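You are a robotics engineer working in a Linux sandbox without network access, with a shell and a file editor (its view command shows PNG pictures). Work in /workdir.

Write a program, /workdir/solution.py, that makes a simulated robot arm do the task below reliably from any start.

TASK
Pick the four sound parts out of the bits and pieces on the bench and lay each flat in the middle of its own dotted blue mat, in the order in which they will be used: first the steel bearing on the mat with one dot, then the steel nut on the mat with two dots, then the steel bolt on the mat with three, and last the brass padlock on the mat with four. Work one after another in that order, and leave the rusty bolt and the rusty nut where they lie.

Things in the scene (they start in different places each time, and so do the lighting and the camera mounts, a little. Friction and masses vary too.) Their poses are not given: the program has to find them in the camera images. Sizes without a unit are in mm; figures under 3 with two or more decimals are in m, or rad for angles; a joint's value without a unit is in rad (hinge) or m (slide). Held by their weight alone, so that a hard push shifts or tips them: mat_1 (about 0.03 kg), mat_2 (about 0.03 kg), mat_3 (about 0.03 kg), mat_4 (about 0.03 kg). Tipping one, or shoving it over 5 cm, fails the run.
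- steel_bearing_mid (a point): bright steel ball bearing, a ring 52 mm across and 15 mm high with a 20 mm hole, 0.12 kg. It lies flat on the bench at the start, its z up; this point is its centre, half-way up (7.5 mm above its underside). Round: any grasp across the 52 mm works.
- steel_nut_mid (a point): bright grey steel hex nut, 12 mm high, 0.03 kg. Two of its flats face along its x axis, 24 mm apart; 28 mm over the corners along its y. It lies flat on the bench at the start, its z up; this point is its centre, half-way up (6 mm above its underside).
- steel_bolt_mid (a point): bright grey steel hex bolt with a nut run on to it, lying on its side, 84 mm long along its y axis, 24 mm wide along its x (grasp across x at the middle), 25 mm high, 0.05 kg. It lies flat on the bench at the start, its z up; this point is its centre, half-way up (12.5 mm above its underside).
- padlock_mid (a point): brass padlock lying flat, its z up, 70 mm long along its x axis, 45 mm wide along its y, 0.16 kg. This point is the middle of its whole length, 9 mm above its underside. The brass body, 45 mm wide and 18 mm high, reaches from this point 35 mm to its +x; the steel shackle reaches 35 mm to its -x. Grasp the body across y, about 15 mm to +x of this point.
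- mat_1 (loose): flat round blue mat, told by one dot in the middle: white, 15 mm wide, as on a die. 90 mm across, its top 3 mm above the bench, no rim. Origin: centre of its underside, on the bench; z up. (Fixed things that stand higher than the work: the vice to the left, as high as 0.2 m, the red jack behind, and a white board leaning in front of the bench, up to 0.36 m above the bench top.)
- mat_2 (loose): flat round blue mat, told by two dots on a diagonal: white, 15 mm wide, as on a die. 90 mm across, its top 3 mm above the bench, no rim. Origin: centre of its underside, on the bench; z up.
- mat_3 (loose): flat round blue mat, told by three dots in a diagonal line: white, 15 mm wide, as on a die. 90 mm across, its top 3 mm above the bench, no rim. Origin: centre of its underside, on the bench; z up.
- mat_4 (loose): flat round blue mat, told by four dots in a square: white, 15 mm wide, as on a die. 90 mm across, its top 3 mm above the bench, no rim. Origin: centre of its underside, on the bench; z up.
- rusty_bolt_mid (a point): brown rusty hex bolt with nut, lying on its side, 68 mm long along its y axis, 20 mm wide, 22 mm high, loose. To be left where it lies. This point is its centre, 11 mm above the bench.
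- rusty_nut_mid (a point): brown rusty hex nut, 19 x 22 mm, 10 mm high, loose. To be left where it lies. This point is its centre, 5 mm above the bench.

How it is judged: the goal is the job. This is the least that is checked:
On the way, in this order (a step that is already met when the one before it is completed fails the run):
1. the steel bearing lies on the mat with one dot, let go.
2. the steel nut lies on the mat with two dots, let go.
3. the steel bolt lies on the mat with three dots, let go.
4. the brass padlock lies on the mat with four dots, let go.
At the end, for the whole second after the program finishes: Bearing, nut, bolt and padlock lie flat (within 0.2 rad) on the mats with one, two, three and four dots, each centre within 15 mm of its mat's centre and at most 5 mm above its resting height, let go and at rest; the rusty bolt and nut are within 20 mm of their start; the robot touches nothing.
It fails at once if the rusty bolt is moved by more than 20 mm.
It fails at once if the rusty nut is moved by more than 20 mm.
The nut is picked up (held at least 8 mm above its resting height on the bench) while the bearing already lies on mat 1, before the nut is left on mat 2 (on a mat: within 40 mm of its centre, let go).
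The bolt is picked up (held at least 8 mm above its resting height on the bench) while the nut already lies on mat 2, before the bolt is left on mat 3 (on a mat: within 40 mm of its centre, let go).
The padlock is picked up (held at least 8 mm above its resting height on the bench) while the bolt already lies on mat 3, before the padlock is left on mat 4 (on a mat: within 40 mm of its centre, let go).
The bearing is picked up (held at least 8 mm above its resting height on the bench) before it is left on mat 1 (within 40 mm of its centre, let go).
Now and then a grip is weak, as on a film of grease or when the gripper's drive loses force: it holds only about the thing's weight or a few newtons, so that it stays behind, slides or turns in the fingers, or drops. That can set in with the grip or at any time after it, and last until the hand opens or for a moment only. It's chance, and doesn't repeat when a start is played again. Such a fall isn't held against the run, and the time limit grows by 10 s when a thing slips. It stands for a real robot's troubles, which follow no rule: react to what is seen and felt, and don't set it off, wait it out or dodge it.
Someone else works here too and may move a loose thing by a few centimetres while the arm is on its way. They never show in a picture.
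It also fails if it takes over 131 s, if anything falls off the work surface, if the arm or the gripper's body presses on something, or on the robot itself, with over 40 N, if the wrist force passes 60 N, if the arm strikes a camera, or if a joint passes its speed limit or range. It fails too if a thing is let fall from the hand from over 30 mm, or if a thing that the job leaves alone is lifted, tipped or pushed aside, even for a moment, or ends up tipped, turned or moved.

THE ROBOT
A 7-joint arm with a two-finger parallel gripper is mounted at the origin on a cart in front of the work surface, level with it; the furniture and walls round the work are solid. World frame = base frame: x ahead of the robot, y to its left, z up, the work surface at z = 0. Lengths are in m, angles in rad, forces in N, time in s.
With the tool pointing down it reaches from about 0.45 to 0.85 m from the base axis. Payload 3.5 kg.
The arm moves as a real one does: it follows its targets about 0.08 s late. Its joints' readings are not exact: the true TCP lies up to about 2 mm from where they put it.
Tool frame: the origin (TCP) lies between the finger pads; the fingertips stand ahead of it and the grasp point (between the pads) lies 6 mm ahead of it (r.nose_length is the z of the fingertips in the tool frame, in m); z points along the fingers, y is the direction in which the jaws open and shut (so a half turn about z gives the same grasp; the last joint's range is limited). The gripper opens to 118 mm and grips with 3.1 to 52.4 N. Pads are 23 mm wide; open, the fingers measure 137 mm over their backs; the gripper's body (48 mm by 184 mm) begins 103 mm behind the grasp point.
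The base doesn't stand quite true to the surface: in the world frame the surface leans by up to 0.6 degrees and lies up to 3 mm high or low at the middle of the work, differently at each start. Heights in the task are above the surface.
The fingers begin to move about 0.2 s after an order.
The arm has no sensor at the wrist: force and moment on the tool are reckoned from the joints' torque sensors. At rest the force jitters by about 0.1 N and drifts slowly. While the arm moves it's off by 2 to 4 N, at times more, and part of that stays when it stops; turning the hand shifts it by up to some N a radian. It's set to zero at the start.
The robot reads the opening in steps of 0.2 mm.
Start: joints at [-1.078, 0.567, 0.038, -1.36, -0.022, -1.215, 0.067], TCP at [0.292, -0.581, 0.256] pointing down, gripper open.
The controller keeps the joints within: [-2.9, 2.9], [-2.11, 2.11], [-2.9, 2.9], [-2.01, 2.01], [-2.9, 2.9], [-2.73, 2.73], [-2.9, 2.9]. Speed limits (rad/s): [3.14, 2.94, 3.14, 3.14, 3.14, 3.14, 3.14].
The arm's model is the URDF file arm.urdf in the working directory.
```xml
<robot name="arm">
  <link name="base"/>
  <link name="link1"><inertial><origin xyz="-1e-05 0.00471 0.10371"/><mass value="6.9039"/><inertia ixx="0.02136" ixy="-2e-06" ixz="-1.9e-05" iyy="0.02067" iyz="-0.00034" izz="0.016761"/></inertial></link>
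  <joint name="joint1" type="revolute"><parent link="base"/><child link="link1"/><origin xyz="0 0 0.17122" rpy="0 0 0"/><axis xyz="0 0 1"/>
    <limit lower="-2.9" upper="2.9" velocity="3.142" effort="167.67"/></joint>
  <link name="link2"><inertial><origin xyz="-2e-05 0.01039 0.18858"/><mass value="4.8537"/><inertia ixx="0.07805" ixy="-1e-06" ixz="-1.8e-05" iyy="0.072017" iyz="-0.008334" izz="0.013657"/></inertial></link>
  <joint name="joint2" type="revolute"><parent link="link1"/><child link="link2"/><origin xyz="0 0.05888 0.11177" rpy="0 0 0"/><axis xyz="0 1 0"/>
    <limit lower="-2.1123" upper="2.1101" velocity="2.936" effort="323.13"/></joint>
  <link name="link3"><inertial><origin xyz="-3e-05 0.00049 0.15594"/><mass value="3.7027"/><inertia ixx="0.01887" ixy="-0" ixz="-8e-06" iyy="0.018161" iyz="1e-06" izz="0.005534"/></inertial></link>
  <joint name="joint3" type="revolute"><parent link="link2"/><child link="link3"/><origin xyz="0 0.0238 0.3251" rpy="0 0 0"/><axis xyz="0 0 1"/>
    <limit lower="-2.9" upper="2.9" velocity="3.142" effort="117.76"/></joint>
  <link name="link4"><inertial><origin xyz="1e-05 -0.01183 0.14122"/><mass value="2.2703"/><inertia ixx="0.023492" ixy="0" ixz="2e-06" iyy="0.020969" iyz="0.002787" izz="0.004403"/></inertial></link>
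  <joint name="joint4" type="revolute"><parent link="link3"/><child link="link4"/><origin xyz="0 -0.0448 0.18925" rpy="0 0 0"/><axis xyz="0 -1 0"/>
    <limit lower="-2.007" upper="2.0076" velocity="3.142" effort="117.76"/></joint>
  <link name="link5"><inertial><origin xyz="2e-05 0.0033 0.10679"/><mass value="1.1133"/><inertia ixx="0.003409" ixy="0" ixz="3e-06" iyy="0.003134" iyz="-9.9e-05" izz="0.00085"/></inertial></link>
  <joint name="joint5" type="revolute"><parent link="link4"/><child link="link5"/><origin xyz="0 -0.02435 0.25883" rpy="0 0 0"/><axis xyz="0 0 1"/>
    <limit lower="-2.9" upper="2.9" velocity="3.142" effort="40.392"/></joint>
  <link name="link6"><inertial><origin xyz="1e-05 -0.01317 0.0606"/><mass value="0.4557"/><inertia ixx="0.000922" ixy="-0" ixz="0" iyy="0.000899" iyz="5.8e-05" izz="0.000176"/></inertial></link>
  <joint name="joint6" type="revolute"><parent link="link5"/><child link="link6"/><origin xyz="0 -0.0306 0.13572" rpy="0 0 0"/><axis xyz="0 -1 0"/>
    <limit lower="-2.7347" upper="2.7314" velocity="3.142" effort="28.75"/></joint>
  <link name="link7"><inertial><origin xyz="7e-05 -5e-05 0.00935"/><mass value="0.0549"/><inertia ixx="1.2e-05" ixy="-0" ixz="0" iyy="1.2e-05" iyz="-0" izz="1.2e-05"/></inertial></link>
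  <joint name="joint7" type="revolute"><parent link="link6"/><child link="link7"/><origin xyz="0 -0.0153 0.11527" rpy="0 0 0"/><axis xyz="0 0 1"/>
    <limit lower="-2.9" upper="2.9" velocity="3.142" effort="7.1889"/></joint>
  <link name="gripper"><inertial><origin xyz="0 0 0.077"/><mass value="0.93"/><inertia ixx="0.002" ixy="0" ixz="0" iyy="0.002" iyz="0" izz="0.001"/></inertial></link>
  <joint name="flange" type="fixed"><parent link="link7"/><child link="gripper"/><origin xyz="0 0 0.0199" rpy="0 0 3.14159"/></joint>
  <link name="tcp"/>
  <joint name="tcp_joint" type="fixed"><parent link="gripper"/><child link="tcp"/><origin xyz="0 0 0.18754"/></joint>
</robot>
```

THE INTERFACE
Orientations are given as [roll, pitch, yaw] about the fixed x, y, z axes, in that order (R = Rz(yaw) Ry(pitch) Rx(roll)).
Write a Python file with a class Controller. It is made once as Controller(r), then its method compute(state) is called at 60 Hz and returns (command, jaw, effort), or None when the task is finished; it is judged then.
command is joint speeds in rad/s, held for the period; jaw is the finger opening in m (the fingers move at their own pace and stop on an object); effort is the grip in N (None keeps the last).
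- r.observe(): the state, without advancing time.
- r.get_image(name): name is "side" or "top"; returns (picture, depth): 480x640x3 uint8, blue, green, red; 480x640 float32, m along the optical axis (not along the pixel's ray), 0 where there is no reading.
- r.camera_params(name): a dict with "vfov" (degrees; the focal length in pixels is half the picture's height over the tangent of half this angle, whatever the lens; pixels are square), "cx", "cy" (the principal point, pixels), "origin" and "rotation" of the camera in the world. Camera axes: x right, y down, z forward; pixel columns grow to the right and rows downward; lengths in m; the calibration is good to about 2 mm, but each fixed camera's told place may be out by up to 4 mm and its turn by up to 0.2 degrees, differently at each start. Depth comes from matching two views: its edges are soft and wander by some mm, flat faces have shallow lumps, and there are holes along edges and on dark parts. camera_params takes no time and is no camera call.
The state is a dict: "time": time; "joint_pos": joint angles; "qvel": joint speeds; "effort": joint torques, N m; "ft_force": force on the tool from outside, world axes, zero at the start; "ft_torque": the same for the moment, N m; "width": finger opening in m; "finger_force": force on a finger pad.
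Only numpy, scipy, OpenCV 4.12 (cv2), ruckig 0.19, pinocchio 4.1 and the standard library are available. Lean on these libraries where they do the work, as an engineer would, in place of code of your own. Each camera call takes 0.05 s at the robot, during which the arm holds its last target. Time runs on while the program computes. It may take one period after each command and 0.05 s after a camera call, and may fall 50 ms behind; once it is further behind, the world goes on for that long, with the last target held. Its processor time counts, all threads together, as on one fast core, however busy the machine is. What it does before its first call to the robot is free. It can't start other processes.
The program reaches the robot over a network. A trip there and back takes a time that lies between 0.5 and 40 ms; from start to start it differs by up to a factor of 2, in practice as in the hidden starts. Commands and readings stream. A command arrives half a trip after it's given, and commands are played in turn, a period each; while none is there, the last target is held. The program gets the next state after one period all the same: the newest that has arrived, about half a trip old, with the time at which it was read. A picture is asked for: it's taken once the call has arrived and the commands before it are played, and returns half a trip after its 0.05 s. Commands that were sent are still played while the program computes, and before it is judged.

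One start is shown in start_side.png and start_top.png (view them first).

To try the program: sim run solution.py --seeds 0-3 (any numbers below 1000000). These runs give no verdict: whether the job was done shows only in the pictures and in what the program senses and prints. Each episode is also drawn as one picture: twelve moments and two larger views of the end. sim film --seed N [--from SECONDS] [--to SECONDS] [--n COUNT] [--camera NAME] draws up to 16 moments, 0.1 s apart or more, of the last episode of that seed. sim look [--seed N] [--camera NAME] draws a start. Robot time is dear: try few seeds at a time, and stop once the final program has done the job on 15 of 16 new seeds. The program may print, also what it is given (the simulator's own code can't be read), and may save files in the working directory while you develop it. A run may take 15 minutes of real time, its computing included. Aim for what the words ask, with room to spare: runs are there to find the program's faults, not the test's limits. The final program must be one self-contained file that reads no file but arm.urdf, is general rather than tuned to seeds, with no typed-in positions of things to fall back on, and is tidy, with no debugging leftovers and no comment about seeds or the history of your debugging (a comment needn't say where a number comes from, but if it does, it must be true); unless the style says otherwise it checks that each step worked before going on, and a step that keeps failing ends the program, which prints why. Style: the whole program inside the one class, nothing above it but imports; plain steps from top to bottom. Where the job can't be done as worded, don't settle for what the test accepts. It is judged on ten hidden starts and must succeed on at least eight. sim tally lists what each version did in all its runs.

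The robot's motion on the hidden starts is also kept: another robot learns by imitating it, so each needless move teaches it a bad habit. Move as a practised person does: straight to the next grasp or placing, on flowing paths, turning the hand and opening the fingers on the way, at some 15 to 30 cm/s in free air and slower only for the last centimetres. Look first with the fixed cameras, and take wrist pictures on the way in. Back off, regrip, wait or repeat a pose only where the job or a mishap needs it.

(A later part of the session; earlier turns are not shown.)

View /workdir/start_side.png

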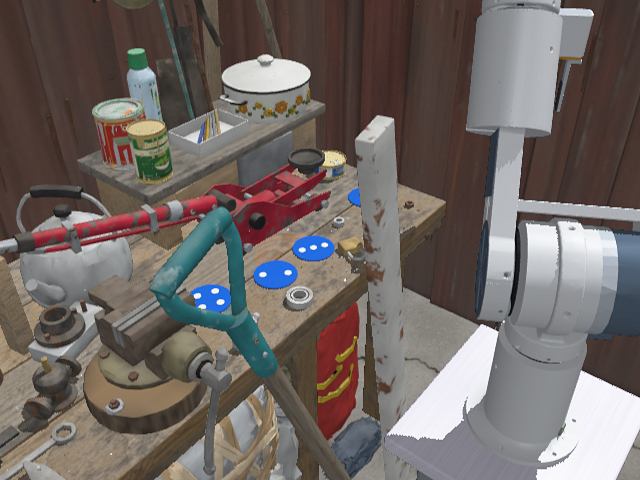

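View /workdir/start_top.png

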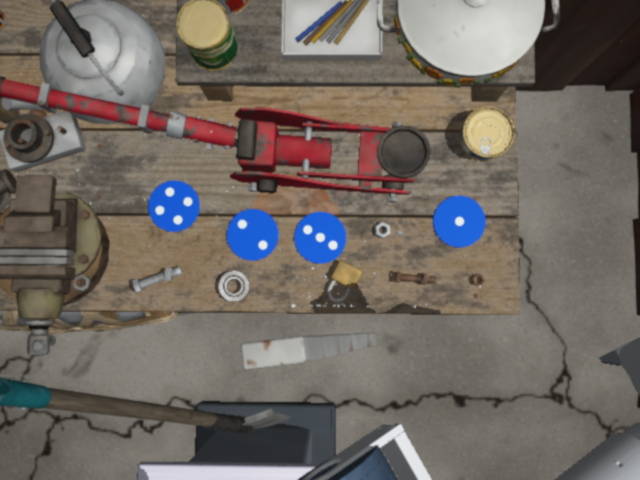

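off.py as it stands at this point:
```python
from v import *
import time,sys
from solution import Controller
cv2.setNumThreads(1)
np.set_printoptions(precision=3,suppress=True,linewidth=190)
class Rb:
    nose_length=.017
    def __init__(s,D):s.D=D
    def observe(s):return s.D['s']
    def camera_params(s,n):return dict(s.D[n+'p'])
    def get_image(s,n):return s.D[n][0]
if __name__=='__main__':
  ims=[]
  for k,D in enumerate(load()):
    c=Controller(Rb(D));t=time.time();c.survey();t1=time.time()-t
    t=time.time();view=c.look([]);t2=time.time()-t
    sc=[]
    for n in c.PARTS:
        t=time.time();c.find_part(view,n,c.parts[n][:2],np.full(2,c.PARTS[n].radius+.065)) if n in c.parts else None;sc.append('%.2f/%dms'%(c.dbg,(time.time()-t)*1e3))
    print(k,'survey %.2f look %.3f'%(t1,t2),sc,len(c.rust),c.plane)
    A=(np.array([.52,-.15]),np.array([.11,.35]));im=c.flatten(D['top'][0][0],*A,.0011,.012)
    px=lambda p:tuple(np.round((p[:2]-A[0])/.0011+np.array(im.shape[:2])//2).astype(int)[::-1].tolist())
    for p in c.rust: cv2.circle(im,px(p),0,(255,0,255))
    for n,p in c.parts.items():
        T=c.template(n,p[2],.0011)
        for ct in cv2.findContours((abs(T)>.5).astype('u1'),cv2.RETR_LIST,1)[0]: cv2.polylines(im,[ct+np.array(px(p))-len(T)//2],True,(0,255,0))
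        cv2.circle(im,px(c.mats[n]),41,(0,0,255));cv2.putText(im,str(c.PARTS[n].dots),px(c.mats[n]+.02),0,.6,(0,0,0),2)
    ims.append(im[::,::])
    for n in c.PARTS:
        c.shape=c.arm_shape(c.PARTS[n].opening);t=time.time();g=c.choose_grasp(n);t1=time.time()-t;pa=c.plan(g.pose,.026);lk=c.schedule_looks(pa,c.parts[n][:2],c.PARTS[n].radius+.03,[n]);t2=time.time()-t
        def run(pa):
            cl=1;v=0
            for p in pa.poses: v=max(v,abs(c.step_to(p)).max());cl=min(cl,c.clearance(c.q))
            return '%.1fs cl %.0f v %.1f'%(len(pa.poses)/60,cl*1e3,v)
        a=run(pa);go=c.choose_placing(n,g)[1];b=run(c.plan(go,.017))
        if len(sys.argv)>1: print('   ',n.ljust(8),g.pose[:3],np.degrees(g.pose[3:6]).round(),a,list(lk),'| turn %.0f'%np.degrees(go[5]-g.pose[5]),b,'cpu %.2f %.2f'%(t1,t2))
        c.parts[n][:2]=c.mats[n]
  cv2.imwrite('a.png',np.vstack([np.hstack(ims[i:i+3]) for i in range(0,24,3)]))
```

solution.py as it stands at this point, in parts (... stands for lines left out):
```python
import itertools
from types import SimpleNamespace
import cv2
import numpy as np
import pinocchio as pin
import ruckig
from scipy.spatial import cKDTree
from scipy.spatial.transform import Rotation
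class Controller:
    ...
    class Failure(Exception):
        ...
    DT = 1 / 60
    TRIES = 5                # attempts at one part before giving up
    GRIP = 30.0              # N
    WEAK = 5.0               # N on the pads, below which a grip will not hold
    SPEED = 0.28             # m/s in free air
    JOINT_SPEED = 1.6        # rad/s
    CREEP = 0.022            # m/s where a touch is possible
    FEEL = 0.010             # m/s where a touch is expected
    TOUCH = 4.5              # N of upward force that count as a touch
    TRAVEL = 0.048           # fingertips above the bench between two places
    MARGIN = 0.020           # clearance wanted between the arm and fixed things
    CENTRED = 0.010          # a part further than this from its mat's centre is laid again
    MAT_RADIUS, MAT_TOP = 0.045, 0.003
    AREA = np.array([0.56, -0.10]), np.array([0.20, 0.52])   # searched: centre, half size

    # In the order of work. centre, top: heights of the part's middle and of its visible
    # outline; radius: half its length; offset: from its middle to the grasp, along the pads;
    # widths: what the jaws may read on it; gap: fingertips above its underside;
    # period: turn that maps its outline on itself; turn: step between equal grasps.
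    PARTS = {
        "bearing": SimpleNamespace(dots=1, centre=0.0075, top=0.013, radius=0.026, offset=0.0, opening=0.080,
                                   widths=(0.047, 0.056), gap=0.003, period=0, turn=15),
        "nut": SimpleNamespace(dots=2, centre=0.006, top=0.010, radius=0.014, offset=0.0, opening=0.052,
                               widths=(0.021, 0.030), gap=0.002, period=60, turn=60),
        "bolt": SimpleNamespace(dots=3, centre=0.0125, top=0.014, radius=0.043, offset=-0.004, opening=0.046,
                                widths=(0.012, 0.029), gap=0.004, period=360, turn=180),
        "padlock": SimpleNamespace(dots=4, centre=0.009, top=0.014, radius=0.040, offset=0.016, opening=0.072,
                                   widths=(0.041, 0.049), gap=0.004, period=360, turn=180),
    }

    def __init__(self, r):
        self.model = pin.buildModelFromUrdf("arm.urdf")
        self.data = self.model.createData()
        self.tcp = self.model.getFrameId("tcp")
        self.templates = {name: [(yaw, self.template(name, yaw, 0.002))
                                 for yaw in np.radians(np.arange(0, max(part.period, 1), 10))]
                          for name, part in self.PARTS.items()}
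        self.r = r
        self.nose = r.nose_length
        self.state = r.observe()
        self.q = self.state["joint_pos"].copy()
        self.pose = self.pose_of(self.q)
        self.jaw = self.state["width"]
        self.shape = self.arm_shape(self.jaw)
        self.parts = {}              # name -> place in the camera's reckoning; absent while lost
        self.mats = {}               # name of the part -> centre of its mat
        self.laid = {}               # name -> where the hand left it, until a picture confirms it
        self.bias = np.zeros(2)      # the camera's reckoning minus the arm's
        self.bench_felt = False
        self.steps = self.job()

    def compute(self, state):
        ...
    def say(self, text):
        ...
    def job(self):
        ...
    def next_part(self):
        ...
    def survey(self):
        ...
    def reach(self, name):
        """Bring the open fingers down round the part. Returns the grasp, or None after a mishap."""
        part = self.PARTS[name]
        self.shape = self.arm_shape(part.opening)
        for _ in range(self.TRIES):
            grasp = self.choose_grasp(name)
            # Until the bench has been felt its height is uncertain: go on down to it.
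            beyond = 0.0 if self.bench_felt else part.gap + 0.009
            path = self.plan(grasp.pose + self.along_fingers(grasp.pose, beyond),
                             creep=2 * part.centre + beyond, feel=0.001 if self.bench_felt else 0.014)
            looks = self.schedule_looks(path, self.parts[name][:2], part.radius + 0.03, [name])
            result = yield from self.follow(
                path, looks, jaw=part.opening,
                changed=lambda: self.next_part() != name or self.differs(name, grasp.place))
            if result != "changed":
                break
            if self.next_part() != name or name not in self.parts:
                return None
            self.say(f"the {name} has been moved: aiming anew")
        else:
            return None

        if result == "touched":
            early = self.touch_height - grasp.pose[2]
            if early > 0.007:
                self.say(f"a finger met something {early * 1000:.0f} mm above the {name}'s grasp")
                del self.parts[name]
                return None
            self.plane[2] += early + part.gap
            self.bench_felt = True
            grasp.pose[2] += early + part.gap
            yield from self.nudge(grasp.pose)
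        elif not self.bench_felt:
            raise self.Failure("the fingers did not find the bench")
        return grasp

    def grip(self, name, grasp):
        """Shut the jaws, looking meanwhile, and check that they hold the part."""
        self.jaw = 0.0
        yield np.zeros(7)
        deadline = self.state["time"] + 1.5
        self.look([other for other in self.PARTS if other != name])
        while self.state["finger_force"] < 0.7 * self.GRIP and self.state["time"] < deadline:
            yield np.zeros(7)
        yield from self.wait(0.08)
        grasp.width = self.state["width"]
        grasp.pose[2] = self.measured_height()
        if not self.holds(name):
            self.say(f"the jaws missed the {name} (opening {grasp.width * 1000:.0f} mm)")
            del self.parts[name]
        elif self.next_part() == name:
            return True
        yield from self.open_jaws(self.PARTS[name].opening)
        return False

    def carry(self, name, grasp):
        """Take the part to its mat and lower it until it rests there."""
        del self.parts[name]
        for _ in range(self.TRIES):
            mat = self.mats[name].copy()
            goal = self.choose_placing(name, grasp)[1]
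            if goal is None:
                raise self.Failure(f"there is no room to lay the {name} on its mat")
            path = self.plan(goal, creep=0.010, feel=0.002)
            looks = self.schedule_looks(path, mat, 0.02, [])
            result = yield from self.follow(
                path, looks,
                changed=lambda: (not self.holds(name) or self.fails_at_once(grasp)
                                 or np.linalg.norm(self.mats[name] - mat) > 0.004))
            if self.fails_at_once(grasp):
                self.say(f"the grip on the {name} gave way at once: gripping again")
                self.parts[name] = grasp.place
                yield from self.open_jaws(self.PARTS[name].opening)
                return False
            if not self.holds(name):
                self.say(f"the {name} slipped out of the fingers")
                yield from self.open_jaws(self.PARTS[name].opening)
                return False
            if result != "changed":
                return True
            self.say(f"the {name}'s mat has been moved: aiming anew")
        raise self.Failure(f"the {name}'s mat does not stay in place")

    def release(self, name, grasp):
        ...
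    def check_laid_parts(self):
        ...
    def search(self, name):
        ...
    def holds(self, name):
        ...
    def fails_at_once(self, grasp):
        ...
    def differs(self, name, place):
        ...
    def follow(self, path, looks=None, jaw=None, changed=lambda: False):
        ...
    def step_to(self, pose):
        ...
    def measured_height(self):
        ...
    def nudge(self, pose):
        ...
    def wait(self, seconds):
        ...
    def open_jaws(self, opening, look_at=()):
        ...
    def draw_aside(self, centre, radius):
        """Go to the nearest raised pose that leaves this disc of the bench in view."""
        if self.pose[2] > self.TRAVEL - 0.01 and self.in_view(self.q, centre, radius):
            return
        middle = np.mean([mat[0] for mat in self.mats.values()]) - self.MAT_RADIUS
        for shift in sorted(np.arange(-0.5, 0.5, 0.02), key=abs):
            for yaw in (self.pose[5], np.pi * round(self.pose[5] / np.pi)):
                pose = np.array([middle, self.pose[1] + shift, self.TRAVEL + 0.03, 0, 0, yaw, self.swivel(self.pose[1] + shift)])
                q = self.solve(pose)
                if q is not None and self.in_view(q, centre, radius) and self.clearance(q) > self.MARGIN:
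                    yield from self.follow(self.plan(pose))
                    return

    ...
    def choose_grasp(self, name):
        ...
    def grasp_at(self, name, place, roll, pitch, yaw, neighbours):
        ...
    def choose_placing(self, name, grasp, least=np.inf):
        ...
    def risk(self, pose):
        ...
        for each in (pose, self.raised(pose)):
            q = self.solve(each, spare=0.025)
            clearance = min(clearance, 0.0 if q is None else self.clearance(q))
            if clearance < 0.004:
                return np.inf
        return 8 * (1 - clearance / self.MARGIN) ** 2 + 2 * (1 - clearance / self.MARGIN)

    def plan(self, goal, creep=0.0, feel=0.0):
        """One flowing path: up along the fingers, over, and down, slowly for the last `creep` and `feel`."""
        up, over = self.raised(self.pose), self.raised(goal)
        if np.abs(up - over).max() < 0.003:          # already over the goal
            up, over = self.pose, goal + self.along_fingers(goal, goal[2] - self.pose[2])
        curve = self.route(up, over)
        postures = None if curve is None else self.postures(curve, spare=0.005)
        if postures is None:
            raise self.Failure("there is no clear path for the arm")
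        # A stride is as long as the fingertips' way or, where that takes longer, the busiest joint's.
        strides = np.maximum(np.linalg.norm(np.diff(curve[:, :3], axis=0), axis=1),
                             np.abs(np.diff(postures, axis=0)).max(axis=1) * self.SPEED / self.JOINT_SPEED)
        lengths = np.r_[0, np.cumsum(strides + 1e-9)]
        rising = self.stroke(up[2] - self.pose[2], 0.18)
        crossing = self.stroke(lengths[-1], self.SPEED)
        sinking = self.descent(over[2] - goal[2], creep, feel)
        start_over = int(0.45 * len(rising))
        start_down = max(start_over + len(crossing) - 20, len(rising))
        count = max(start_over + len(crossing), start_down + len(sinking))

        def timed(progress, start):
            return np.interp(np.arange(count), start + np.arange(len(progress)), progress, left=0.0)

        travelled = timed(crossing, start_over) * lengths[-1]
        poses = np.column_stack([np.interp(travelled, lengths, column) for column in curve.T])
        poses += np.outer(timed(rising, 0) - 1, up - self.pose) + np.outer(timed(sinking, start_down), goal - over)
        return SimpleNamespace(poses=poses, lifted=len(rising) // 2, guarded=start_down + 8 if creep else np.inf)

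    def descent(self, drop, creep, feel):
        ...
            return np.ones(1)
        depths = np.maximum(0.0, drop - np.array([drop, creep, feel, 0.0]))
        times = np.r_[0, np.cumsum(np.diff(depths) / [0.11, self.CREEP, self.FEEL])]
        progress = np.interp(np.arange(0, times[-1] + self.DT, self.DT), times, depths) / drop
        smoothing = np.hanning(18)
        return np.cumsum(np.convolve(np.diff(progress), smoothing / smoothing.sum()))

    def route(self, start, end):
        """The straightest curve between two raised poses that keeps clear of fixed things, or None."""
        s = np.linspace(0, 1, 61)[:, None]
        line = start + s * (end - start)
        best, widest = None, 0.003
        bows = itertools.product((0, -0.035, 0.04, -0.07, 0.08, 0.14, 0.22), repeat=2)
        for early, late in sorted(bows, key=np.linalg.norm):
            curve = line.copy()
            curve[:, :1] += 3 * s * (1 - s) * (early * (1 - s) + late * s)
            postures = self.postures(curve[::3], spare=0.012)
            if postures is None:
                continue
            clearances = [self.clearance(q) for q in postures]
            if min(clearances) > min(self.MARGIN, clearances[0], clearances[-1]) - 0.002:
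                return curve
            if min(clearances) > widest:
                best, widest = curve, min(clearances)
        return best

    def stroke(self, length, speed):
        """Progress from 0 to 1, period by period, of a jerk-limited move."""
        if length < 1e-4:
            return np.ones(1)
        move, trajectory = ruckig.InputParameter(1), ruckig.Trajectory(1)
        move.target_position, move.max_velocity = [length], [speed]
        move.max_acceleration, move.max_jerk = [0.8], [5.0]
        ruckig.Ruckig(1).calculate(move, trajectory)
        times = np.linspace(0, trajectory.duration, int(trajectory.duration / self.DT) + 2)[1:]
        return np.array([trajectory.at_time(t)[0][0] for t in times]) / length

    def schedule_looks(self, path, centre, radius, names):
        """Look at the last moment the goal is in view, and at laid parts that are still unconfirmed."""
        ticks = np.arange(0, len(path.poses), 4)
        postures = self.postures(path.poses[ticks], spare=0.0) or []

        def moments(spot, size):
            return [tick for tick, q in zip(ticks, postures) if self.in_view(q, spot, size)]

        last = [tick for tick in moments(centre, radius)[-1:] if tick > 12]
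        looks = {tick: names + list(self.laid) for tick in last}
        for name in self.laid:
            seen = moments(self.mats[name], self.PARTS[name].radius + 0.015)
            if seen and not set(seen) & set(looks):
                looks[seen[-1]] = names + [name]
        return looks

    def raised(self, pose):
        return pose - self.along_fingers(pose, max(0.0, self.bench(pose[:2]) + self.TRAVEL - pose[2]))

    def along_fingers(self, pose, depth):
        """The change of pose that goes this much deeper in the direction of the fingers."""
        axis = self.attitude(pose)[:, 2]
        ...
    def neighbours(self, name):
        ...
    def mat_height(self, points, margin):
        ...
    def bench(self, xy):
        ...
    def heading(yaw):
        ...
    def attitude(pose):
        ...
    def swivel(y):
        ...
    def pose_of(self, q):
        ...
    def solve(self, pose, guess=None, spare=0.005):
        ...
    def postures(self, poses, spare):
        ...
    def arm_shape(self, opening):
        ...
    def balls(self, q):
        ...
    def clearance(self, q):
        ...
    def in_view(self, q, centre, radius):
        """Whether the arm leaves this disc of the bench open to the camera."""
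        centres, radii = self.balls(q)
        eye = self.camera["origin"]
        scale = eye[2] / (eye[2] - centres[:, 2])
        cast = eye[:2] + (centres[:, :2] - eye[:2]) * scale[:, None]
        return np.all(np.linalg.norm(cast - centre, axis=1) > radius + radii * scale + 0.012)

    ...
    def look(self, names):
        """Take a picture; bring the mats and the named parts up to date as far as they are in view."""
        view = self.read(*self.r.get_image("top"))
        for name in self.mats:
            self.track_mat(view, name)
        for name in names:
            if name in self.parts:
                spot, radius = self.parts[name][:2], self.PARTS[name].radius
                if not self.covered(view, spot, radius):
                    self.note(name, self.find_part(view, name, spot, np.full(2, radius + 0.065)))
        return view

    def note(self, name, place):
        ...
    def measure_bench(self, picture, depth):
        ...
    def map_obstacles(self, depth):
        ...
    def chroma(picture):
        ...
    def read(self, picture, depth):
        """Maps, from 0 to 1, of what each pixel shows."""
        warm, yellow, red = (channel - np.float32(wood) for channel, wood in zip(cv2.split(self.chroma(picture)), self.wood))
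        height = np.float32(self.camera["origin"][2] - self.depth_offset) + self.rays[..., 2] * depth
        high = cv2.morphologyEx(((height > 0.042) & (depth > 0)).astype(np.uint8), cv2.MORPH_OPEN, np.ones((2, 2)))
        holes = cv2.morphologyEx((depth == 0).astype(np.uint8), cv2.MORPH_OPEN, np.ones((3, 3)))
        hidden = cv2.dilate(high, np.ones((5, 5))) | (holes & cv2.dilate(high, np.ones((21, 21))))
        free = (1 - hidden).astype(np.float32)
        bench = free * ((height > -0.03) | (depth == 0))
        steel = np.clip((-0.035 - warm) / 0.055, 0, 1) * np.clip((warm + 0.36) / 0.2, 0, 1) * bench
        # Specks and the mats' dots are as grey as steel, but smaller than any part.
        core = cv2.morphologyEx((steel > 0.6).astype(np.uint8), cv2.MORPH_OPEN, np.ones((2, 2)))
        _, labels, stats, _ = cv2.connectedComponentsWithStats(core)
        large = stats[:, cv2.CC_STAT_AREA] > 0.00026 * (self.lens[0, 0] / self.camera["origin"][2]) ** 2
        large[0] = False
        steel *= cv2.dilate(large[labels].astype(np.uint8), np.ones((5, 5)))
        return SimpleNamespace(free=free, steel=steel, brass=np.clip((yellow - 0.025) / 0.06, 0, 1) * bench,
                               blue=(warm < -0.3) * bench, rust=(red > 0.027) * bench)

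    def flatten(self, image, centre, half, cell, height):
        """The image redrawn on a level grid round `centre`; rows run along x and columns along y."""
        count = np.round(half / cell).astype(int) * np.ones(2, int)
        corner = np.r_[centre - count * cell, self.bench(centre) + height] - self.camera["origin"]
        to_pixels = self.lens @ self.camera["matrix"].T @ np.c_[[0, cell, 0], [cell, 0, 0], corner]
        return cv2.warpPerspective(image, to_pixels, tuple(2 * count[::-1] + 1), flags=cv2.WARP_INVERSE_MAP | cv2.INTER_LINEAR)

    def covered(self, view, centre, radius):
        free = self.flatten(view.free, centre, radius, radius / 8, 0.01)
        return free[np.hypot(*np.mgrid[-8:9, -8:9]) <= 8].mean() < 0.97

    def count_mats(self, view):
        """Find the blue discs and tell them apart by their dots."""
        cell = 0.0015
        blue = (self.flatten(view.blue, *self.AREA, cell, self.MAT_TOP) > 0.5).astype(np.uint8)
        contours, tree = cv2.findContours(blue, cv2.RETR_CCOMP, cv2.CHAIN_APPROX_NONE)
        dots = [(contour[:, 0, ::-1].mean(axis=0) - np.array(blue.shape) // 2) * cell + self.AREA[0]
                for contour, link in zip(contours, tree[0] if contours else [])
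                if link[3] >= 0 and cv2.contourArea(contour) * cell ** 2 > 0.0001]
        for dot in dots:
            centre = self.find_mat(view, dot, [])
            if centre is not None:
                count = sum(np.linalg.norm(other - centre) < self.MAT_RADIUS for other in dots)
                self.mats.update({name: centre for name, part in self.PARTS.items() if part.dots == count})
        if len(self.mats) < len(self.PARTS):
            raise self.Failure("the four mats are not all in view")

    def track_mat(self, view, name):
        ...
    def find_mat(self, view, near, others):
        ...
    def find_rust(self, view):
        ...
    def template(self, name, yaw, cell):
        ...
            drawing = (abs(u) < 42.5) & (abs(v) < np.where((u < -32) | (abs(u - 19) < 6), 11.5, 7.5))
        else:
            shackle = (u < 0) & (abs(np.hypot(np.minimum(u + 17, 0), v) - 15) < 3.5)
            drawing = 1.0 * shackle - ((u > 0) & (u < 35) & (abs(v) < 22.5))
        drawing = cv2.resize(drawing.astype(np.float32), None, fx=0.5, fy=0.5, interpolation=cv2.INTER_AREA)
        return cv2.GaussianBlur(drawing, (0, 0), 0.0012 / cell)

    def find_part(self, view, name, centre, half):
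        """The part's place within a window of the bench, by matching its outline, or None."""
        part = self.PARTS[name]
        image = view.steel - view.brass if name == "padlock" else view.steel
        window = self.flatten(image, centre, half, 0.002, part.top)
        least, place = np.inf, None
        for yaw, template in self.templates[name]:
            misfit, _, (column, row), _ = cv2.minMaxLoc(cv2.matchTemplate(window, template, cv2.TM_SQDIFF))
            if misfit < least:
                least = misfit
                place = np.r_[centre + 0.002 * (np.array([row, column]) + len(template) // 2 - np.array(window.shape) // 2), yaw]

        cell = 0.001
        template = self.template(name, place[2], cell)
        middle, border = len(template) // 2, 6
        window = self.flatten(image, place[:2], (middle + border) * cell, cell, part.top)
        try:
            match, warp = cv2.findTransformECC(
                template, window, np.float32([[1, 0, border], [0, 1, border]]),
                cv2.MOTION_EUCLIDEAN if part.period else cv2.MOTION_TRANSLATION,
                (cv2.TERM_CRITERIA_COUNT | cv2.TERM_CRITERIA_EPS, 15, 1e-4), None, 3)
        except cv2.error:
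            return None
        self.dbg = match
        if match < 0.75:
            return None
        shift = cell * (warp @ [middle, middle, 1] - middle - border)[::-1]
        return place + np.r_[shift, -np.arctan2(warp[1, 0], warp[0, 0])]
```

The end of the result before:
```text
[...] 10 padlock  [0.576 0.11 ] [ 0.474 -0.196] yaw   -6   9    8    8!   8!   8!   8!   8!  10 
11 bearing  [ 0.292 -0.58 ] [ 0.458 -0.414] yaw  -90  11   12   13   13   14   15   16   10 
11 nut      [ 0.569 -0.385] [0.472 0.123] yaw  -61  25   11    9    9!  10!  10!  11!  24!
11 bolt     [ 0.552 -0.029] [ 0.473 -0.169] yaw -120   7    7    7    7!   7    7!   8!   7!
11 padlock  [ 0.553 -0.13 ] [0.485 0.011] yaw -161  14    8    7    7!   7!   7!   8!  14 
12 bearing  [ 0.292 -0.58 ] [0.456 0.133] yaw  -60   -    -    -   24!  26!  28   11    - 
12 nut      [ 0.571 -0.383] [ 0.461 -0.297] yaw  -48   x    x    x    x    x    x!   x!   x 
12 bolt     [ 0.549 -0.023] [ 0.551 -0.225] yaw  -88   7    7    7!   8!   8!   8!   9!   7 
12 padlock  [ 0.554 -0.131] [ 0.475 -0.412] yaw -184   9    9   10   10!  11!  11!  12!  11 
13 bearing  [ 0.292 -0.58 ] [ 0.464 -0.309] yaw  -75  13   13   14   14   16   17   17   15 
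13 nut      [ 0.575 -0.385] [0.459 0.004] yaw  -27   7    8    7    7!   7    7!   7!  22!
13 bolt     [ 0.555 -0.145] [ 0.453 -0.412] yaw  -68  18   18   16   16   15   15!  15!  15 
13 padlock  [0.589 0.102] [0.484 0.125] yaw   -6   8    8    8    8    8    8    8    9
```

```bash
cd /workdir; python3 - <<'E'
s=open('solution.py').read()
def rep(a,b):
    global s
    assert s.count(a)==1,a
    s=s.replace(a,b)
def between(a,b,new):
    global s
    i=s.index(a);j=s.index(b,i);s=s[:i]+new+s[j:]
between("    # In the order of work.","    def __init__",'''    # In the order of work. centre, top: heights of the part's middle and of its visible
    # outline; radius: half its length; offset: from its middle to the grasp, along the pads;
    # widths: what the jaws may read on it; gap: fingertips above its underside;
    # period: turn that maps its outline on itself; turn: step between equal grasps (degrees);
    # shown: share of its outline that must be in view to place it.
    PARTS = {
        "bearing": SimpleNamespace(dots=1, centre=0.0075, top=0.013, radius=0.026, offset=0.0, opening=0.080,
                                   widths=(0.0495, 0.056), gap=0.003, period=0, turn=15, shown=0.5),
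        "nut": SimpleNamespace(dots=2, centre=0.006, top=0.010, radius=0.014, offset=0.0, opening=0.052,
                               widths=(0.021, 0.030), gap=0.002, period=60, turn=60, shown=0.9),
        "bolt": SimpleNamespace(dots=3, centre=0.0125, top=0.014, radius=0.043, offset=-0.002, opening=0.046,
                                widths=(0.012, 0.029), gap=0.004, period=360, turn=180, shown=0.8),
        "padlock": SimpleNamespace(dots=4, centre=0.009, top=0.014, radius=0.040, offset=0.016, opening=0.072,
                                   widths=(0.041, 0.049), gap=0.004, period=360, turn=180, shown=0.7),
    }

''')
between("            path = self.plan(grasp.pose + self.along","            result = yield",'''            watched = grasp.place[:2], 0.5 * part.radius
            path = self.plan(grasp.pose + self.along_fingers(grasp.pose, beyond), watched=watched,
                             creep=2 * part.centre + beyond, feel=0.001 if self.bench_felt else 0.014)
            looks = self.schedule_looks(path, watched, [name])
''')
rep("self.schedule_looks(path, mat, 0.02, [])","self.schedule_looks(path, (mat, 0.01), [])")
rep('''        while self.state["finger_force"] < 0.7 * self.GRIP and self.state["time"] < deadline:
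            yield np.zeros(7)
''','''        while (self.state["finger_force"] < 0.7 * self.GRIP and self.state["time"] < deadline
               and self.state["width"] > self.PARTS[name].widths[0]):
            yield np.zeros(7)
''')
rep('''                if q is not None and self.in_view(q, centre, radius) and self.clearance(q) > self.MARGIN:
''','''                if (q is not None and self.in_view(q, centre, radius) and self.clearance(q) > self.MARGIN
                        and self.route(self.raised(self.pose), pose) is not None):
''')
rep("def plan(self, goal, creep=0.0, feel=0.0):","def plan(self, goal, creep=0.0, feel=0.0, watched=None):")
rep("curve = self.route(up, over)","curve = self.route(up, over, watched)")
between("    def route(self","    def stroke(self",'''    def route(self, start, end, watched=None):
        """The straightest curve between two raised poses that keeps clear of fixed things, or None.

        It bends a little more if that leaves the watched disc of the bench in view until late.
        """
        s = np.linspace(0, 1, 61)[:, None]
        best, least = None, np.inf
        bows = itertools.product((0, -0.035, 0.04, -0.07, 0.08, 0.14, 0.22), repeat=2)
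        for cost, early, late in sorted((np.hypot(*bow), *bow) for bow in bows):
            if cost >= least:
                break
            curve = start + s * (end - start)
            curve[:, :1] += 3 * s * (1 - s) * (early * (1 - s) + late * s)
            postures = self.postures(curve[::3], spare=0.012)
            if postures is None:
                continue
            if watched:
                to_go = [np.linalg.norm(pose[:3] - [*watched[0], 0]) for pose, q in zip(curve[::3], postures)
                         if self.in_view(q, *watched)]
                cost += 1.5 * max(0.0, min(to_go + [0.3]) - 0.15)
            if cost < least:
                clearances = [self.clearance(q) for q in postures]
                cost += 40 * max(0.0, min(self.MARGIN, clearances[0], clearances[-1]) - 0.002 - min(clearances))
                if cost < least and min(clearances) > 0.003:
                    best, least = curve, cost
        return best

''')
between("    def schedule_looks","    def raised",'''    def schedule_looks(self, path, watched, names):
        """Look at the last moment the goal is in view, and at laid parts that are still unconfirmed."""
        ticks = np.arange(0, len(path.poses), 3)
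        postures = self.postures(path.poses[ticks], spare=0.0) or []

        def moments(centre, radius):
            return [tick + self.LAG for tick, q in zip(ticks, postures) if self.in_view(q, centre, radius)]

        last = [tick for tick in moments(*watched) if 15 < tick < path.guarded + 10][-1:]
        looks = {tick: names + list(self.laid) for tick in last}
        for name in self.laid:
            seen = moments(self.mats[name], 0.7 * self.PARTS[name].radius)
            # A picture is taken at the end of the path in any case.
            if seen and seen[-1] < ticks[-1] and not set(seen) & set(looks):
                looks[seen[len(seen) // 2]] = names + [name]
        return looks

''')
rep("    TRIES = 5 ","    LAG = 4                  # periods that the arm runs behind its target\n    TRIES = 5 ")
rep("radius + radii * scale + 0.012)","radius + radii * scale + 0.008)")
rep('''                spot, radius = self.parts[name][:2], self.PARTS[name].radius
                if not self.covered(view, spot, radius):
                    self.note(name, self.find_part(view, name, spot, np.full(2, radius + 0.065)))
''','''                expected = self.parts[name]
                place = self.find_part(view, name, expected[:2], np.full(2, self.PARTS[name].radius + 0.065))
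                if place is not None or self.vacated(view, name, expected):
                    self.note(name, place)
''')
between("    def covered(self","    def count_mats",'''    def vacated(self, view, name, place):
        """Whether enough of this place is in view to say that the part no longer lies there."""
        cell, part = 0.002, self.PARTS[name]
        template = self.template(name, place[2], cell)
        free, image = (self.flatten(layer, place[:2], len(template) // 2 * cell, cell, part.top)
                       for layer in (view.free, view.metal[name]))
        shown = np.sum(free * template ** 2)
        return shown > 0.5 * np.sum(template ** 2) and np.sum(image * template) < 0.45 * shown

''')
rep('''        return SimpleNamespace(free=free, steel=steel, brass=np.clip((yellow - 0.025) / 0.06, 0, 1) * bench,
                               blue=(warm < -0.3) * bench, rust=(red > 0.027) * bench)''','''        brass = np.clip((yellow - 0.025) / 0.06, 0, 1) * bench
        return SimpleNamespace(free=free, metal={**dict.fromkeys(self.PARTS, steel), "padlock": steel - brass},
                               blue=(warm < -0.3) * bench, rust=(red > 0.027) * bench)''')
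s=s[:s.index("    def find_part")]+'''    def find_part(self, view, name, centre, half):
        """The part's place within a window of the bench, by matching its outline, or None."""
        part, cell = self.PARTS[name], 0.002
        window, free = (self.flatten(layer, centre, half, cell, part.top) for layer in (view.metal[name], view.free))
        least, place = np.inf, None
        for yaw, template in self.templates[name]:
            misfits = cv2.matchTemplate(window, template, cv2.TM_SQDIFF)
            if free.min() < 1:       # outline that is hidden counts for less than outline that is missing
                misfits -= 0.4 * cv2.matchTemplate(1 - free, template ** 2, cv2.TM_CCORR)
            misfit, _, (column, row), _ = cv2.minMaxLoc(misfits)
            if misfit < least:
                cells = np.array([row, column]) + len(template) // 2 - np.array(window.shape) // 2
                least, place = misfit, np.r_[centre + cell * cells, yaw]
        return self.refine(view, name, place)

    def refine(self, view, name, place):
        """Fit the outline closely near this place. None if too little of it shows or it fits badly."""
        part, cell = self.PARTS[name], 0.001
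        template = self.template(name, place[2], cell)
        middle, border = len(template) // 2, 6
        window, free = (self.flatten(layer, place[:2], (middle + border) * cell, cell, part.top)
                        for layer in (view.metal[name], view.free))
        if np.average(free[border:-border, border:-border], weights=abs(template)) < part.shown:
            return None
        try:
            match, warp = cv2.findTransformECC(
                template, window, np.float32([[1, 0, border], [0, 1, border]]),
                cv2.MOTION_EUCLIDEAN if part.period else cv2.MOTION_TRANSLATION,
                (cv2.TERM_CRITERIA_COUNT | cv2.TERM_CRITERIA_EPS, 15, 1e-4), (free > 0.9).astype(np.uint8), 3)
        except cv2.error:
            return None
        self.dbg = match
        if match < 0.78:
            return None
        shift = cell * (warp @ [middle, middle, 1] - middle - border)[::-1]
        return place + np.r_[shift, -np.arctan2(warp[1, 0], warp[0, 0])]
'''
open('solution.py','w').write(s)
E
sed -i 's/pa=c.plan(g.pose,.026);lk=c.schedule_looks(pa,c.parts\[n\]\[:2\],c.PARTS\[n\].radius+.03,\[n\])/W=(c.parts[n][:2],c.PARTS[n].radius*.5);pa=c.plan(g.pose,.026,watched=W);lk=["%.2f"%np.linalg.norm(pa.poses[i-4][:3]-[*W[0],0]) for i in c.schedule_looks(pa,W,[n])]/' off.py
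python3 off.py v | sed 's/np.int64//g' >o.txt; grep bearing o.txt| cut -c1-130; grep -v -e bearing -e survey o.txt | awk -F'cl' '{print $2}' | grep -o "\[.*\]" | tr '\n' ' '
cat > rep.py <<'E'
# replay every logged picture: matches of all parts at their first place and at their mats
from off import *
import glob,collections
S=collections.defaultdict(list)
for f in sorted(glob.glob('L/*.pk')):
    L,I,ev,cam=pickle.load(open(f,'rb'))
    c=Controller(Rb({'s':L[0][0],'top':[I[0][2]],'topp':cam}));c.survey();P0=dict(c.parts);M0=dict(c.mats)
    res=collections.defaultdict(list)
    for t,_,x,q in I[1:]:
        v=c.read(*x)
        for n in c.PARTS:
            c.track_mat(v,n);res['m'+n].append(np.linalg.norm(c.mats[n]-M0[n]))
            for w,p0 in(('start',P0[n][:2]),('mat',M0[n])):
                c.dbg=0;p=c.find_part(v,n,p0,np.full(2,c.PARTS[n].radius+.065))
                if p is not None: res[n,w].append((round(t,1),*((p[:2]-p0)*1e3).round().astype(int).tolist(),round(c.dbg,2)));S[n,w].append(c.dbg)
                elif c.dbg: S[n,'rejected'].append(c.dbg)
    print(f,'mats',[round(max(res['m'+n])*1e3,1) for n in c.PARTS])
    if len(sys.argv)>1:
      for k,v in res.items():
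        if type(k)==tuple: print('  ',k,' '.join('%g:(%d,%d)%.2f'%x for x in v))
for k,v in sorted(S.items()): print(k,len(v),np.percentile(v,[0,5,50,95,100]))
E
echo; python3 rep.py v | sed 's/np.float64//g' | cut -c1-260
```

```text
    bearing  [ 0.544 -0.245  0.001] [  0.   0. -45.] 3.5s cl 34 v 0.5 ['0.15'] | turn 0 2.2s cl 20 v 0.5 cpu 0.03 0.05
    bearing  [ 0.471 -0.304  0.002] [  0.   0. -30.] 3.2s cl 1000 v 0.5 ['0.14'] | turn 0 2.8s cl 39 v 0.7 cpu 0.05 0.06
    bearing  [0.452 0.118 0.002] [  0.   0. -45.] 4.7s cl 31 v 0.6 ['0.11'] | turn 0 2.4s cl 33 v 0.6 cpu 0.14 0.24
    bearing  [0.454 0.004 0.005] [  0.   6. -30.] 4.1s cl 19 v 0.7 ['0.21'] | turn 0 2.4s cl 22 v 0.6 cpu 0.30 0.41
    bearing  [ 0.451 -0.002  0.005] [  0.   6. -30.] 4.2s cl 22 v 0.6 ['0.07'] | turn 0 2.1s cl 22 v 0.5 cpu 0.30 0.44
    bearing  [ 0.455 -0.412  0.004] [  0.   0. -75.] 2.9s cl 1000 v 0.5 ['0.09'] | turn 0 2.8s cl 25 v 0.7 cpu 0.03 0.04
    bearing  [0.461 0.122 0.003] [  0.   0. -60.] 4.6s cl 25 v 0.7 ['0.28'] | turn 0 2.7s cl 20 v 0.7 cpu 0.08 0.20
    bearing  [ 0.454 -0.424 -0.002] [  0.   0. -90.] 2.9s cl 1000 v 0.8 ['0.09'] | turn 0 2.2s cl 30 v 0.4 cpu 0.05 0.06
    bearing  [0.447 0.004 0.003] [  0.   6. -30.] 4.1s cl 18 v 0.7 ['0.21'] | turn -30 3.2s cl 21 v 0.7 cpu 0.30 0.41
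    bearing  [ 0.467 -0.185  0.003] [0. 0. 0.] 3.5s cl 52 v 0.6 ['0.16'] | turn 0 2.4s cl 48 v 0.7 cpu 0.04 0.05
    bearing  [0.456 0.13  0.003] [  0.   0. -75.] 4.7s cl 19 v 0.7 ['0.27'] | turn -15 3.6s cl 24 v 0.7 cpu 0.17 0.27
    bearing  [ 0.458 -0.414  0.005] [  0.   0. -90.] 2.9s cl 1000 v 0.8 ['0.10'] | turn 0 2.2s cl 36 v 0.5 cpu 0.05 0.06
    bearing  [0.456 0.133 0.001] [  0.   0. -60.] 4.7s cl 37 v 0.6 ['0.12'] | turn -15 3.6s cl 17 v 0.7 cpu 0.10 0.20
    bearing  [ 0.464 -0.309  0.003] [  0.   0. -75.] 3.2s cl 64 v 0.5 ['0.12'] | turn 0 2.2s cl 20 v 0.8 cpu 0.03 0.05
    bearing  [ 0.543 -0.242  0.004] [  0.   0. -60.] 3.5s cl 22 v 0.5 ['0.15'] | turn 0 2.2s cl 22 v 0.6 cpu 0.02 0.03
    bearing  [ 0.46  -0.002  0.005] [  0.   6. -30.] 4.1s cl 23 v 0.7 ['0.22'] | turn 0 2.1s cl 26 v 0.5 cpu 0.30 0.44
    bearing  [ 0.454 -0.182  0.002] [  0.   0. -60.] 3.5s cl 36 v 0.6 ['0.16'] | turn -30 2.6s cl 31 v 0.7 cpu 0.03 0.05
    bearing  [ 0.451 -0.413  0.001] [  0.   0. -75.] 2.9s cl 1000 v 0.5 ['0.11'] | turn 0 2.8s cl 19 v 0.7 cpu 0.03 0.05
    bearing  [ 0.463 -0.312  0.005] [  0.   0. -60.] 3.1s cl 59 v 0.5 ['0.12'] | turn 0 3.3s cl 26 v 0.7 cpu 0.02 0.03
    bearing  [ 0.451 -0.419  0.001] [  0.   0. -45.] 2.9s cl 1000 v 0.5 ['0.12'] | turn 0 3.7s cl 17 v 0.6 cpu 0.04 0.05
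    bearing  [ 0.457 -0.009  0.003] [  0.   6. -30.] 4.1s cl 21 v 0.7 ['0.20'] | turn 0 2.1s cl 32 v 0.5 cpu 0.27 0.37
    bearing  [0.468 0.131 0.003] [  0.   0. -60.] 4.7s cl 26 v 0.7 ['0.27'] | turn 0 2.4s cl 33 v 0.6 cpu 0.09 0.21
    bearing  [ 0.459 -0.311  0.003] [  0.   0. -30.] 3.1s cl 1000 v 0.5 ['0.15'] | turn 0 3.3s cl 46 v 0.7 cpu 0.07 0.08
    bearing  [ 0.458 -0.192  0.003] [  0.   0. -15.] 3.5s cl 60 v 0.6 ['0.15'] | turn 0 2.1s cl 25 v 0.4 cpu 0.04 0.05
['0.09'] [] ['0.06'] ['0.12'] ['0.15'] [] ['0.14'] ['0.07'] ['0.07'] ['0.06'] [] ['0.14'] ['0.13'] ['0.09'] ['0.11'] ['0.06'] ['0.06'] ['0.27'] ['0.10'] ['0.24'] ['0.07'] ['0.25'] ['0.07'] ['0.07'] ['0.09'] ['0.13'] ['0.15'] ['0.16'] ['0.06'] ['0.34'] ['0.08'] ['0.11'] ['0.09'] ['0.10'] ['0.06'] ['0.14'] [] ['0.07'] ['0.09'] ['0.07'] ['0.18'] ['0.08'] ['0.07'] ['0.08'] ['0.10'] ['0.08'] ['0.10'] ['0.07'] ['0.12'] ['0.11'] ['0.12'] ['0.10'] ['0.11'] ['0.14'] ['0.08'] ['0.09'] ['0.12'] ['0.08'] ['0.28'] [] ['0.13'] ['0.14'] ['0.26'] ['0.10'] ['0.12'] [] ['0.11'] ['0.15'] ['0.20'] [] ['0.10'] ['0.10'] 
L/271736877.pk mats [(0.7), (0.3), (0.2), (0.5)]
   ('bearing', 'start') 1.2:(0,0)0.97
   ('nut', 'start') 1.2:(0,0)0.99 3.2:(0,0)0.99 4.7:(0,0)0.99
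   ('bolt', 'start') 1.2:(0,0)0.99 3.2:(0,0)0.99 6.5:(0,0)0.99 9.1:(0,0)0.99 9.3:(0,0)0.99 12.1:(0,0)0.99 14.1:(0,0)0.99
   ('padlock', 'start') 1.2:(0,0)0.97 3.2:(0,0)0.97 4.7:(0,0)0.97 6.5:(0,0)0.97 12.1:(0,0)0.98 16:(0,0)0.97 16.2:(0,0)0.97 17.6:(0,0)0.97 20.3:(0,0)0.97
   ('bearing', 'mat') 9.1:(-3,-2)0.90 9.3:(-3,-2)0.90 12.1:(-3,-2)0.90 14.1:(-3,-3)0.85 18.9:(-4,-3)0.85 23.1:(-3,-2)0.90 24.2:(-3,-2)0.90 26:(-3,-3)0.89 27.7:(-3,-2)0.90
   ('nut', 'mat') 16:(3,0)0.99 16.2:(3,0)0.99 17.6:(3,0)0.99 18.9:(3,0)0.99 20.3:(3,0)0.99 23.1:(3,0)0.99 24.2:(3,0)0.99
   ('bolt', 'mat') 20.3:(-2,-2)0.90 23.1:(-2,-2)0.90 24.2:(-2,-2)0.90 26:(-2,-2)0.90 27.7:(-2,-2)0.90
   ('padlock', 'mat') 27.7:(0,0)0.91
L/31236480.pk mats [(0.5), (0.6), (0.3), (0.4)]
   ('bearing', 'start') 1.2:(0,0)0.97
   ('nut', 'start') 1.2:(0,0)0.99 3:(0,0)0.99 5.7:(0,0)0.99 7.5:(0,0)0.99
   ('bolt', 'start') 1.2:(0,0)0.99 3:(0,0)0.99 9.8:(0,0)0.99 11.2:(0,0)0.99 12.7:(0,0)0.99 13.4:(0,0)0.99
   ('padlock', 'start') 1.2:(0,0)0.98 3:(0,0)0.98 5.7:(0,0)0.98 7.5:(0,0)0.98 9.8:(0,0)0.98 11.2:(0,0)0.98 12.7:(0,0)0.98 13.4:(0,0)0.98 16:(0,0)0.98 17.4:(0,0)0.98 18.9:(0,0)0.98 19.6:(0,0)0.98
   ('bearing', 'mat') 7.5:(5,2)0.92 9.8:(5,2)0.92 11.2:(5,2)0.92 12.7:(5,2)0.92 13.4:(5,2)0.92 16:(5,2)0.92 17.4:(5,2)0.92 18.9:(5,2)0.92 19.6:(5,2)0.92 21.7:(4,1)0.99 22.7:(4,1)0.94 24.8:(5,2)0.92 26.2:(5,2)0.92 27.8:(5,1)0.98
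   ('nut', 'mat') 16:(-3,1)0.96 21.7:(-3,1)0.96 22.7:(-3,1)0.96 27.8:(-3,1)0.96
   ('bolt', 'mat') 26.2:(0,2)0.89
   ('padlock', 'mat') 27.8:(0,1)0.90
L/346255417.pk mats [(0.4), (0.5), (0.4), (0.2)]
   ('bearing', 'start') 2.4:(0,0)0.98
   ('nut', 'start') 5.1:(0,0)1.00 7.6:(0,0)1.00 8.5:(0,0)1.00
   ('bolt', 'start') 5.1:(0,0)0.99 7.6:(0,0)0.99 8.5:(0,0)0.99 10.4:(0,0)0.99
   ('padlock', 'start') 5.1:(0,0)0.97 7.6:(0,0)0.97 8.5:(0,0)0.97 12.9:(0,0)0.97 16.5:(0,0)0.97 17.7:(0,0)0.97 19.9:(0,0)0.97 20.1:(0,0)0.97 22:(0,0)0.97
   ('bearing', 'mat') 10.4:(0,1)0.97 19.9:(0,0)0.97 20.1:(0,0)0.97 24:(0,0)0.97 28.4:(0,0)0.97
   ('nut', 'mat') 19.9:(0,1)0.99 20.1:(0,1)0.99 24:(0,1)0.98 26.7:(0,1)0.98 28.4:(0,1)0.98
   ('bolt', 'mat') 22:(1,1)0.96 24:(1,1)0.96 26.7:(1,1)0.96 28.4:(1,1)0.96
   ('padlock', 'mat') 28.4:(-1,0)0.85
L/469584742.pk mats [(0.2), (0.2), (0.5), (0.2)]
   ('bearing', 'start') 1.4:(0,0)0.97
   ('nut', 'start') 1.4:(0,0)0.98 6.7:(0,0)0.98 7.6:(0,0)0.98
   ('bolt', 'start') 1.4:(0,0)0.99 6.7:(0,0)0.99 7.6:(0,0)0.99 9.5:(0,0)0.98 11.1:(0,0)0.98 12.4:(0,0)0.99 14.5:(0,0)0.99 16.1:(0,0)0.99
   ('padlock', 'start') 4.8:(0,0)0.98 6.7:(0,0)0.98 7.6:(0,0)0.98 9.5:(0,0)0.98 11.1:(0,0)0.98 12.4:(0,0)0.98 14.5:(0,0)0.98 16.1:(0,0)0.98 18.4:(0,0)0.98 18.7:(0,0)0.98
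   ('bearing', 'mat') 9.5:(2,3)0.90 11.1:(2,3)0.90 14.5:(3,3)0.91 16.1:(2,3)0.87 18.4:(2,2)0.91 18.7:(2,2)0.91 21.3:(2,2)0.91 24.5:(2,2)0.91 26:(2,2)0.91 29.7:(2,2)0.91
   ('nut', 'mat') 18.4:(-1,-1)0.97 18.7:(-1,-1)0.97 21.3:(-1,-1)0.97 24.5:(-1,-1)0.97 26:(-1,-1)0.97 27.7:(-1,-1)0.97 27.9:(-1,-1)0.97 29.7:(-1,-1)0.97
   ('bolt', 'mat') 27.7:(1,-1)0.91 27.9:(1,-1)0.91
   ('padlock', 'mat') 29.7:(0,-1)0.90
L/50470525.pk mats [(0.2), (0.2), (0.3), (0.4)]
   ('bearing', 'start') 2.4:(0,0)0.98
   ('bolt', 'start') 2.4:(0,0)0.99 5:(0,0)0.99 6.2:(0,0)0.99 7.9:(0,0)0.99 8.7:(0,0)0.99 10.4:(0,0)0.99 11.6:(0,0)0.99 18.7:(-61,-15)0.82 20.6:(-60,-16)0.80 25.3:(-59,-29)0.82 27.3:(-61,-28)0.84 29.4:(-60,-14)0.81
   ('padlock', 'start') 2.4:(-1,0)0.96 5:(0,0)0.97 6.2:(0,0)0.97 10.4:(0,0)0.97 11.6:(-1,0)0.96 13.4:(0,0)0.97 13.6:(0,0)0.97 16.9:(0,0)0.97 20.6:(0,0)0.97 21.6:(0,0)0.97
   ('nut', 'start') 5:(0,0)1.00 6.2:(0,0)1.00 7.9:(0,0)1.00 8.7:(0,0)0.99
   ('bearing', 'mat') 13.4:(2,3)0.91 13.6:(2,3)0.91 16.9:(2,3)0.91 20.6:(2,3)0.91 21.6:(2,3)0.91 27.3:(2,3)0.91
   ('nut', 'mat') 18.7:(0,4)0.81 20.6:(0,4)0.81 21.6:(0,4)0.81 25.3:(0,4)0.81 27.3:(0,4)0.81 29.4:(0,4)0.81
   ('bolt', 'mat') 23.8:(-2,1)0.97 27.3:(-2,1)0.97
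   ('padlock', 'mat') 29.4:(1,-2)0.92
L/549722876.pk mats [(0.3), (0.2), (0.4), (0.2)]
   ('bearing', 'start') 2.3:(0,0)0.97
   ('nut', 'start') 2.3:(0,0)1.00 4.9:(0,0)1.00 6.7:(0,0)1.00 8.2:(0,0)1.00 9.1:(0,0)1.00
   ('padlock', 'start') 2.3:(-1,0)0.90 4.9:(0,0)0.97 6.7:(1,0)0.96 10.9:(0,0)0.97 11.1:(0,0)0.97 17.3:(0,0)0.97 17.5:(0,0)0.97 18.6:(0,0)0.97 20.4:(0,0)0.96
   ('bolt', 'start') 4.9:(0,0)0.99 6.7:(0,0)0.99 8.2:(0,0)0.99 10.9:(0,-1)0.99
   ('bearing', 'mat') 10.9:(1,1)0.98 11.1:(1,1)0.98 13.8:(1,1)0.98 20.4:(2,1)0.89 23.4:(1,1)0.98 25.9:(1,1)0.98 26.2:(1,1)0.98
   ('nut', 'mat') 17.3:(2,0)0.99 17.5:(2,0)0.99 18.6:(2,0)0.99 20.4:(2,0)0.99 23.4:(2,0)0.99 25.9:(2,0)0.99 26.2:(2,0)0.99 28.3:(2,0)0.99
   ('bolt', 'mat') 25.9:(-4,1)0.98 26.2:(-4,1)0.98
   ('padlock', 'mat') 28.3:(1,0)0.92
L/688596453.pk mats [(0.3), (0.2), (0.1), (0.2)]
   ('bearing', 'start') 2.4:(0,0)0.97
   ('nut', 'start') 2.4:(0,0)0.99 5.3:(0,0)0.99
   ('bolt', 'start') 2.4:(0,0)0.99 5.3:(0,0)0.99
   ('padlock', 'start') 5.3:(0,0)0.97
L/765289378.pk mats [(0.4), (0.1), (0.2), (0.4)]
   ('bearing', 'start') 1.6:(0,0)0.98
   ('nut', 'start') 1.6:(0,0)0.98 3.9:(0,0)0.98
   ('bolt', 'start') 1.6:(0,0)0.99 6.6:(0,0)0.99 9.2:(0,0)0.98 9.9:(0,0)0.98 11.9:(0,0)0.99 14.3:(0,0)0.99 16.8:(0,0)0.99 17:(0,0)0.98 18.8:(0,0)0.98 20.7:(0,0)0.99
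   ('padlock', 'start') 1.6:(0,0)0.97 11.9:(-1,0)0.95 18.8:(0,0)0.97 20.7:(0,0)0.97 27.4:(0,0)0.97
   ('bearing', 'mat') 9.2:(16,-10)0.97 9.9:(16,-10)0.97 16.8:(1,-3)0.90 17:(1,-3)0.90 20.7:(1,-3)0.91 27.4:(1,-3)0.90 30.4:(1,-3)0.90 31.6:(1,-3)0.90 33.3:(0,-3)0.91 35:(0,-3)0.90
   ('nut', 'mat') 23.9:(0,1)0.98 24.2:(0,1)0.98 27.4:(0,1)0.98 30.4:(0,1)0.98 31.6:(0,1)0.98 33.3:(0,1)0.98 35:(0,1)0.98
   ('bolt', 'mat') 30.4:(1,2)0.84 31.6:(1,2)0.84
   ('padlock', 'mat') 35:(-1,-1)0.88
('bearing', 'mat') 61 [0.851 0.892 0.908 0.977 0.989]
('bearing', 'rejected') 17 [0.148 0.204 0.283 0.399 0.404]
('bearing', 'start') 8 [0.968 0.968 0.973 0.978 0.978]
('bolt', 'mat') 18 [0.837 0.841 0.913 0.976 0.976]
('bolt', 'rejected') 7 [0.475 0.493 0.66  0.764 0.779]
('bolt', 'start') 53 [0.802 0.819 0.986 0.989 0.991]
('nut', 'mat') 45 [0.808 0.809 0.977 0.991 0.991]
('nut', 'rejected') 5 [0.301 0.326 0.444 0.534 0.548]
('nut', 'start') 26 [0.979 0.979 0.994 0.996 0.996]
('padlock', 'mat') 7 [0.847 0.858 0.898 0.922 0.925]
('padlock', 'rejected') 13 [0.025 0.027 0.102 0.384 0.397]
('padlock', 'start') 65 [0.901 0.959 0.974 0.979 0.98 ]
```

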